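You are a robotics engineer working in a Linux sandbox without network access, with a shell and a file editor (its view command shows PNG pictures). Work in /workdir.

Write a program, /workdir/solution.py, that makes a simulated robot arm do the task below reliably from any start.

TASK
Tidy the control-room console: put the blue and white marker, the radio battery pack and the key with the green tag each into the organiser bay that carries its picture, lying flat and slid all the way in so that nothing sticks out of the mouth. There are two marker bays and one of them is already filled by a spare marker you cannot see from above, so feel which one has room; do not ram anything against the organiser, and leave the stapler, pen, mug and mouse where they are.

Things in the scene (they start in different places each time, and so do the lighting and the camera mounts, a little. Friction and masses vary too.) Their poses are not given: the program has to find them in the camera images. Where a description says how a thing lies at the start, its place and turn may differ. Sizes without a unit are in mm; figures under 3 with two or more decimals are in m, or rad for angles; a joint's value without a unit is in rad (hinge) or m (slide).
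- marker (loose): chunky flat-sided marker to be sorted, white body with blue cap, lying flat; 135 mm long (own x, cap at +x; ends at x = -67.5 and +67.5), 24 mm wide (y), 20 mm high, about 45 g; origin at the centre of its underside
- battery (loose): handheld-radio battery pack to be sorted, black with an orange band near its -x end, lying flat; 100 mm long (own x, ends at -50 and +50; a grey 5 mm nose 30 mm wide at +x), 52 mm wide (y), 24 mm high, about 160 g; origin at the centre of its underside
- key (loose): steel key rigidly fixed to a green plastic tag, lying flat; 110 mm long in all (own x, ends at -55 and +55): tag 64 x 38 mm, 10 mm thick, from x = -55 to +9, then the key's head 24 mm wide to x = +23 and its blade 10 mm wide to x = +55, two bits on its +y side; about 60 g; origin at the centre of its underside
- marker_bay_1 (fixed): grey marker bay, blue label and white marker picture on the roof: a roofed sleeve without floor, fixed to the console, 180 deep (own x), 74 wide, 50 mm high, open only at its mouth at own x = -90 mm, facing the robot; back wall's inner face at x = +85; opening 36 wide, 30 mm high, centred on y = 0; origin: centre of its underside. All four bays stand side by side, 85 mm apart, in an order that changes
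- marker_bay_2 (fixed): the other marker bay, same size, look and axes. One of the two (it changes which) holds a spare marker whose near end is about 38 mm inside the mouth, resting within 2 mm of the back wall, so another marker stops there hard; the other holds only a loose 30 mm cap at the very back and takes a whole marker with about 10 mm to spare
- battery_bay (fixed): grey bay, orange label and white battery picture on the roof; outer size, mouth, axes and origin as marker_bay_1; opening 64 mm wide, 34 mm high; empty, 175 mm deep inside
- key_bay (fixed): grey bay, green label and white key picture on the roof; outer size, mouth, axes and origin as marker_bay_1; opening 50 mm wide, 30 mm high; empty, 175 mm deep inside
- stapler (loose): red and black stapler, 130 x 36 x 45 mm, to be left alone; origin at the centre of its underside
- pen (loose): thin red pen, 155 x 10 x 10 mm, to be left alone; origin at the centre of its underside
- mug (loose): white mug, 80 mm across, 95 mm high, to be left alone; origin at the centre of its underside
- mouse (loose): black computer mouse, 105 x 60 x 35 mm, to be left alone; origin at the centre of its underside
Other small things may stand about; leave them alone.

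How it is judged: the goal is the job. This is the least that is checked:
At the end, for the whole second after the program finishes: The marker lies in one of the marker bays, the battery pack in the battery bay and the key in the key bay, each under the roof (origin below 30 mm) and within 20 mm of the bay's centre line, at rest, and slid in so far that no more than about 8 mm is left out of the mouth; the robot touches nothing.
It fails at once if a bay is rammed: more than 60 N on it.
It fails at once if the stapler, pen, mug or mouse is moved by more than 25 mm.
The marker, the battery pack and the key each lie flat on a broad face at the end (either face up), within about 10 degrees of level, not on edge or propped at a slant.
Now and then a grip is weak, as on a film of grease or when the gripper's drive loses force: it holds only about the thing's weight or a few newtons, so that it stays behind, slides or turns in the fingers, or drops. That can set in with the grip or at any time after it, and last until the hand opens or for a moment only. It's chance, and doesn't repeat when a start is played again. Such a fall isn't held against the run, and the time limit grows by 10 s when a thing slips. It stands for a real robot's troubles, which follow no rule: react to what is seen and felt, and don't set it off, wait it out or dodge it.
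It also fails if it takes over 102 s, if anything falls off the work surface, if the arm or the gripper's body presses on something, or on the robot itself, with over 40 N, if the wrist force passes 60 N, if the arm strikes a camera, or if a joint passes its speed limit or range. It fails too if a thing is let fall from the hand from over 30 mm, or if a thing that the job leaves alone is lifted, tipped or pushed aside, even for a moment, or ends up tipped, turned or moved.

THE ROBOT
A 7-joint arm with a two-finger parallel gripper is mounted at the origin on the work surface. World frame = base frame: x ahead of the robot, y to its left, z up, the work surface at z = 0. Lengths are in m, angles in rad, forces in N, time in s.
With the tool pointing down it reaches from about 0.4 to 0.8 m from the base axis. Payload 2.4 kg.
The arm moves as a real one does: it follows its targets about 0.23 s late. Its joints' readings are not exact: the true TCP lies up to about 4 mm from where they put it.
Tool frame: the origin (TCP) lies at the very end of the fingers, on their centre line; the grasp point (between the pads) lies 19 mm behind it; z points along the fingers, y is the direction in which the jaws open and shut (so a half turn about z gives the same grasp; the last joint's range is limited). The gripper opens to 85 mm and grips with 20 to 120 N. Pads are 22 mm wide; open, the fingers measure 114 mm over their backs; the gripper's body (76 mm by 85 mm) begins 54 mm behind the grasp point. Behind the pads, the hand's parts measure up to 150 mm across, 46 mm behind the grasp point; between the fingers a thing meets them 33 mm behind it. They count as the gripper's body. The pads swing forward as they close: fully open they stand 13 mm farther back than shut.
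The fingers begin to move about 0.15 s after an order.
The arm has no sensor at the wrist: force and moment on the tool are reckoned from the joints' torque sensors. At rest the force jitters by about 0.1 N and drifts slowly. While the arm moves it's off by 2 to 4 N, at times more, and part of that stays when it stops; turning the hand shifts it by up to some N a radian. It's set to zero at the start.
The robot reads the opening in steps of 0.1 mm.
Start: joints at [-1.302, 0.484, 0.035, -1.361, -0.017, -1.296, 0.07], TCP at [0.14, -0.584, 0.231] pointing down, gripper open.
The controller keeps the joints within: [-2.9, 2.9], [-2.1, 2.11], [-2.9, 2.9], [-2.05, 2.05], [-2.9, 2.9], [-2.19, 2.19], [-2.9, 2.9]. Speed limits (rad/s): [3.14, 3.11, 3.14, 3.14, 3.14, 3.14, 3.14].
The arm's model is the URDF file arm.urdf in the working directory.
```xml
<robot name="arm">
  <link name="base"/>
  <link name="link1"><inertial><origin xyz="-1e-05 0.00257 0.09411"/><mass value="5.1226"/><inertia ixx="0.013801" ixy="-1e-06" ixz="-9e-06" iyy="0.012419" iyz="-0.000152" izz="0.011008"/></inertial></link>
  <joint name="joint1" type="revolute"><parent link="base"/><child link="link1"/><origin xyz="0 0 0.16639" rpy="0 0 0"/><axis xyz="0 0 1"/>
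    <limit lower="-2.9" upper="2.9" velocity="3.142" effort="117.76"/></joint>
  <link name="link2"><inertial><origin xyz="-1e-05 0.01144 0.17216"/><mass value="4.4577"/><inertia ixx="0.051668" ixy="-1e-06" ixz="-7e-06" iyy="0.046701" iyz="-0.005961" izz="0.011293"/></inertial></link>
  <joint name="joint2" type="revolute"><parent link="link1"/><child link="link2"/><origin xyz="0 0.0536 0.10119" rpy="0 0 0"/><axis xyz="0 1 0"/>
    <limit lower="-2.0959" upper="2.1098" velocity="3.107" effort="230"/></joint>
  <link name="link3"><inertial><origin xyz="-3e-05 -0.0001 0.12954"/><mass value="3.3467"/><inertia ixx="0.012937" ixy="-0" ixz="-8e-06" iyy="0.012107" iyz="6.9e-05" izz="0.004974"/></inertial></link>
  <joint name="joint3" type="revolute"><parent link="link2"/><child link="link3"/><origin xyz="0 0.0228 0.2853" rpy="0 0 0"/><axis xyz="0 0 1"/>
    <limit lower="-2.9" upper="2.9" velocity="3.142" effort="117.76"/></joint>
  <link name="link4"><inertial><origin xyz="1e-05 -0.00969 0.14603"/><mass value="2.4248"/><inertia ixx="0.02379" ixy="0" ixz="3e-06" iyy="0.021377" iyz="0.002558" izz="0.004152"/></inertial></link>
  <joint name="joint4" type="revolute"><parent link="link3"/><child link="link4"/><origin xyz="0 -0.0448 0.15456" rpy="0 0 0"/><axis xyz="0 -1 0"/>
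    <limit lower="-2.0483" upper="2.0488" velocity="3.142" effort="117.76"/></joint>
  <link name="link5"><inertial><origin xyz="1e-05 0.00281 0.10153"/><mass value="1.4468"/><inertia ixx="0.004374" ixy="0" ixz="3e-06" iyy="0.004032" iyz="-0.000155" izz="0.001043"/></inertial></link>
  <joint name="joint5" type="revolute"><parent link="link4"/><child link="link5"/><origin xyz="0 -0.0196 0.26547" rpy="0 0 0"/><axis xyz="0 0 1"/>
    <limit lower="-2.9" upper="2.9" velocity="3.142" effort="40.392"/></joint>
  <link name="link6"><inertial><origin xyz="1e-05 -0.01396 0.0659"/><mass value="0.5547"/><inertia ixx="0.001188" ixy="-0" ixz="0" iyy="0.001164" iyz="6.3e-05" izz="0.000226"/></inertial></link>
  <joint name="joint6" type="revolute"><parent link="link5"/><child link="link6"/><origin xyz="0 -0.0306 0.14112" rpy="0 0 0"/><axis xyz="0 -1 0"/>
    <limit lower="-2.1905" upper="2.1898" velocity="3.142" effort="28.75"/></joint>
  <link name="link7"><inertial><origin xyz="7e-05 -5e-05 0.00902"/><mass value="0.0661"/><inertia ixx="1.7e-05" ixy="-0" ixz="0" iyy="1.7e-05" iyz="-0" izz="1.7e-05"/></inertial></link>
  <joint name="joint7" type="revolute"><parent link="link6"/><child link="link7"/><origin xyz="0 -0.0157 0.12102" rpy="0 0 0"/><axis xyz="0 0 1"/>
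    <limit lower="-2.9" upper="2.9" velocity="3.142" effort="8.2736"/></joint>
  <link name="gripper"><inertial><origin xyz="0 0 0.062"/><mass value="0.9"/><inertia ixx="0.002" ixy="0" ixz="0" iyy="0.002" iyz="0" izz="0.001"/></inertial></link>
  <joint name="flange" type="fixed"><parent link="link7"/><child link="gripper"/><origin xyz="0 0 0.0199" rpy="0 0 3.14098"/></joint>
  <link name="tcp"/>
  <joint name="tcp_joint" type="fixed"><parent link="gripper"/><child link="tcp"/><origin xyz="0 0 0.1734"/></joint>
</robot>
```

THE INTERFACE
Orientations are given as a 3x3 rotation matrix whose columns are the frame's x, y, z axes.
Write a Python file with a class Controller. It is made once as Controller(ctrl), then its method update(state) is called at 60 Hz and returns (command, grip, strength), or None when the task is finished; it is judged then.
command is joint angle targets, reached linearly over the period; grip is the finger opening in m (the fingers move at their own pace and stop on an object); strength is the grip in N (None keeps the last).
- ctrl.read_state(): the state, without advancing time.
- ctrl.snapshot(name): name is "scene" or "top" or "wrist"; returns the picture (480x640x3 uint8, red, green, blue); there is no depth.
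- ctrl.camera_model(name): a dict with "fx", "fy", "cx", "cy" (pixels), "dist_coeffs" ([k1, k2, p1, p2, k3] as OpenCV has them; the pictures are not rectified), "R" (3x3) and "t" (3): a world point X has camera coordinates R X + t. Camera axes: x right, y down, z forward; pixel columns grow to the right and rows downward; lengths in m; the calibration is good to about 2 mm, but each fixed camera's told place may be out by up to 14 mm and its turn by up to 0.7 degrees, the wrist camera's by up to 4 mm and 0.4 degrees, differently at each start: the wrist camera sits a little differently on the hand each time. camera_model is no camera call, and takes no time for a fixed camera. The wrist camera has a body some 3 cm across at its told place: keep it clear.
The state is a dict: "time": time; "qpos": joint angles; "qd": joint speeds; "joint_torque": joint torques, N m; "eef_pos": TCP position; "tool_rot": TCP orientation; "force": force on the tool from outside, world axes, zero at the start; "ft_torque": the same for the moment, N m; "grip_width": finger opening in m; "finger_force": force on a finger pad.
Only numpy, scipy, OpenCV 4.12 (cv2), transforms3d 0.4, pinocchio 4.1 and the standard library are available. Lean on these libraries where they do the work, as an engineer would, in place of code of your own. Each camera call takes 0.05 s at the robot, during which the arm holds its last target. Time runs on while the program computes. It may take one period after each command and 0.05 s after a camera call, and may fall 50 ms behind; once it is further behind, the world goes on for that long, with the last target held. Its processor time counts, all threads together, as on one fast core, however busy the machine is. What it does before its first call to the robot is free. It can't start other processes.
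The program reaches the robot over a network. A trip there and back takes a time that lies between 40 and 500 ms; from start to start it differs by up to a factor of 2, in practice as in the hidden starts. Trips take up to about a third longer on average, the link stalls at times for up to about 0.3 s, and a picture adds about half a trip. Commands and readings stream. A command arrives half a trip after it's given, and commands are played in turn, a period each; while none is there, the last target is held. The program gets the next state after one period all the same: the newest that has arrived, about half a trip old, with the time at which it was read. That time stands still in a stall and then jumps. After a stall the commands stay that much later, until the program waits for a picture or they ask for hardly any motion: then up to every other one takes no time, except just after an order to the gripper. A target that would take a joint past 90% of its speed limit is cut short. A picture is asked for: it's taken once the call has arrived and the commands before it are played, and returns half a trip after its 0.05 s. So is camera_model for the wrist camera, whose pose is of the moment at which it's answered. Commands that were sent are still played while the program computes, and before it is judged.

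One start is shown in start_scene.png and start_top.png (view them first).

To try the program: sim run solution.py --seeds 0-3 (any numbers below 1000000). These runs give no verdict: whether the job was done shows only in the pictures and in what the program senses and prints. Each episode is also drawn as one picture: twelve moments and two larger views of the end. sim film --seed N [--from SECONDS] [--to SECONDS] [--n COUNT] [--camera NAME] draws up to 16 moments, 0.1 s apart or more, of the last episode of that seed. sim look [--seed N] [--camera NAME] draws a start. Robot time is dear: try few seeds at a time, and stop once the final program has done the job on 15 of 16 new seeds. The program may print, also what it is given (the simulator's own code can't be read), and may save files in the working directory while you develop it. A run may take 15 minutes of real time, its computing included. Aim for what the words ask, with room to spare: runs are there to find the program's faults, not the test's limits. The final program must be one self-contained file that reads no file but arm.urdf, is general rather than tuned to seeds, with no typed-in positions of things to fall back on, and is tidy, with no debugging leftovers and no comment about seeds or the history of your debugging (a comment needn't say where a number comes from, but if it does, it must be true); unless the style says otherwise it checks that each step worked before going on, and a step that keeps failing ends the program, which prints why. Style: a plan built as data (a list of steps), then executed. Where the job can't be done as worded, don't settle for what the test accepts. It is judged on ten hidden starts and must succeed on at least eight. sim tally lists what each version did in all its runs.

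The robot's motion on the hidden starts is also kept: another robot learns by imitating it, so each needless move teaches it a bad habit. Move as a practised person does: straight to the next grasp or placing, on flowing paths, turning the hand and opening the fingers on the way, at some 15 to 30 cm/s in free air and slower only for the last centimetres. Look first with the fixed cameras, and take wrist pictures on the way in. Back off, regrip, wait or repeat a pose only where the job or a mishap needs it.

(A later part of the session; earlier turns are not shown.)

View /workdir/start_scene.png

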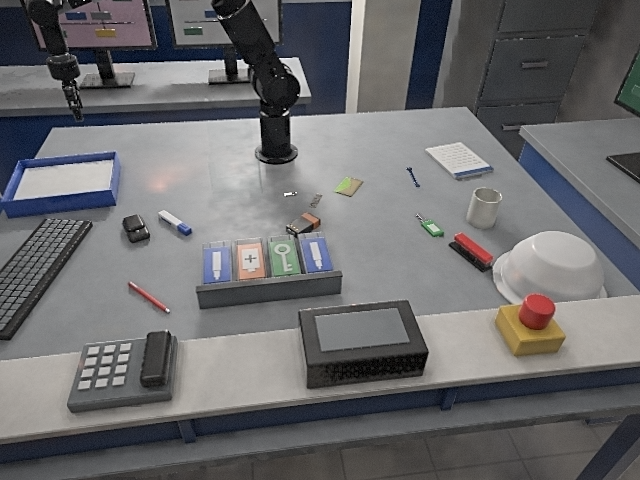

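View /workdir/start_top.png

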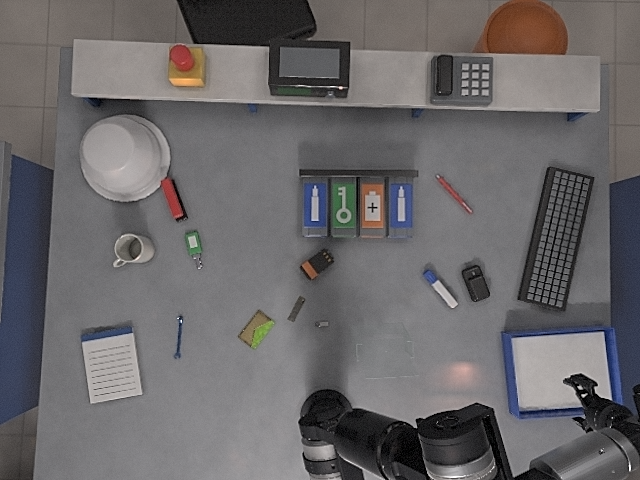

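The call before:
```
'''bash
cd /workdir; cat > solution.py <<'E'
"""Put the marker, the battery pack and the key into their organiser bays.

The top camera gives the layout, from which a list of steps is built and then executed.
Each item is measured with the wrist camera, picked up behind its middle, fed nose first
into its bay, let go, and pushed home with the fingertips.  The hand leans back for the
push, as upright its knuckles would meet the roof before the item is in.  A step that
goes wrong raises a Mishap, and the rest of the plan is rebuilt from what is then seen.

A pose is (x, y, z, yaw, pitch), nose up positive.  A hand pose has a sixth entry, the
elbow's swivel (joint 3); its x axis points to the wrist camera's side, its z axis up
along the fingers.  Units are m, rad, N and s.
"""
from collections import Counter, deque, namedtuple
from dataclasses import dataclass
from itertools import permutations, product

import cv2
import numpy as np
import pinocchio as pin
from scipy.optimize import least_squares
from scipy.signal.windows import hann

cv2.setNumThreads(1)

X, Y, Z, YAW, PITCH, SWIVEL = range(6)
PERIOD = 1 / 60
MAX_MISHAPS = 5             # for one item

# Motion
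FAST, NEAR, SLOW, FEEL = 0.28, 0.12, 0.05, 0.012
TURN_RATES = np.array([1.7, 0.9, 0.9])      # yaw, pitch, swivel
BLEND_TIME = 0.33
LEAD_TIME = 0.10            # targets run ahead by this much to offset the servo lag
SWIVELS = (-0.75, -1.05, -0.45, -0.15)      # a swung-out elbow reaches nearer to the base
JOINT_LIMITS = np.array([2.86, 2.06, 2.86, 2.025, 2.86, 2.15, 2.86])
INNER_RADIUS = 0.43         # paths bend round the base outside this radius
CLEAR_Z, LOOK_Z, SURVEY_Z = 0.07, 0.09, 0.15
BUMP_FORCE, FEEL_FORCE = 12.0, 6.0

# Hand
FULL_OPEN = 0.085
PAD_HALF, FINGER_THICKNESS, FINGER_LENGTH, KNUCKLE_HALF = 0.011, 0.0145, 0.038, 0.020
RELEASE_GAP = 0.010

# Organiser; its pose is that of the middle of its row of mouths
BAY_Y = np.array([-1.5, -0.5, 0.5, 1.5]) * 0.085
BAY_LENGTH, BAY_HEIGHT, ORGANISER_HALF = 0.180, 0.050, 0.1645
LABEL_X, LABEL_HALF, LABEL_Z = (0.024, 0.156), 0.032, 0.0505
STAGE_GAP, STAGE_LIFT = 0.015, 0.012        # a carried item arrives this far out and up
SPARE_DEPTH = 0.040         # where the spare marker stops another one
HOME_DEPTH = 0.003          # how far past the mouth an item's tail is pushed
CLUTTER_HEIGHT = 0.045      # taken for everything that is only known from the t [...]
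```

View /workdir/pics/a.png

```text
Traceback (most recent call last):
  File "/workdir/t4.py", line 12, in <module>
    t=time.process_time(); c.read_layout(); t=time.process_time()-t
                           ~~~~~~~~~~~~~^^
  File "/workdir/solution.py", line 629, in read_layout
    raise Failure(f"the {item.name} is not in the top picture")
solution.Failure: the key is not in the top picture
```

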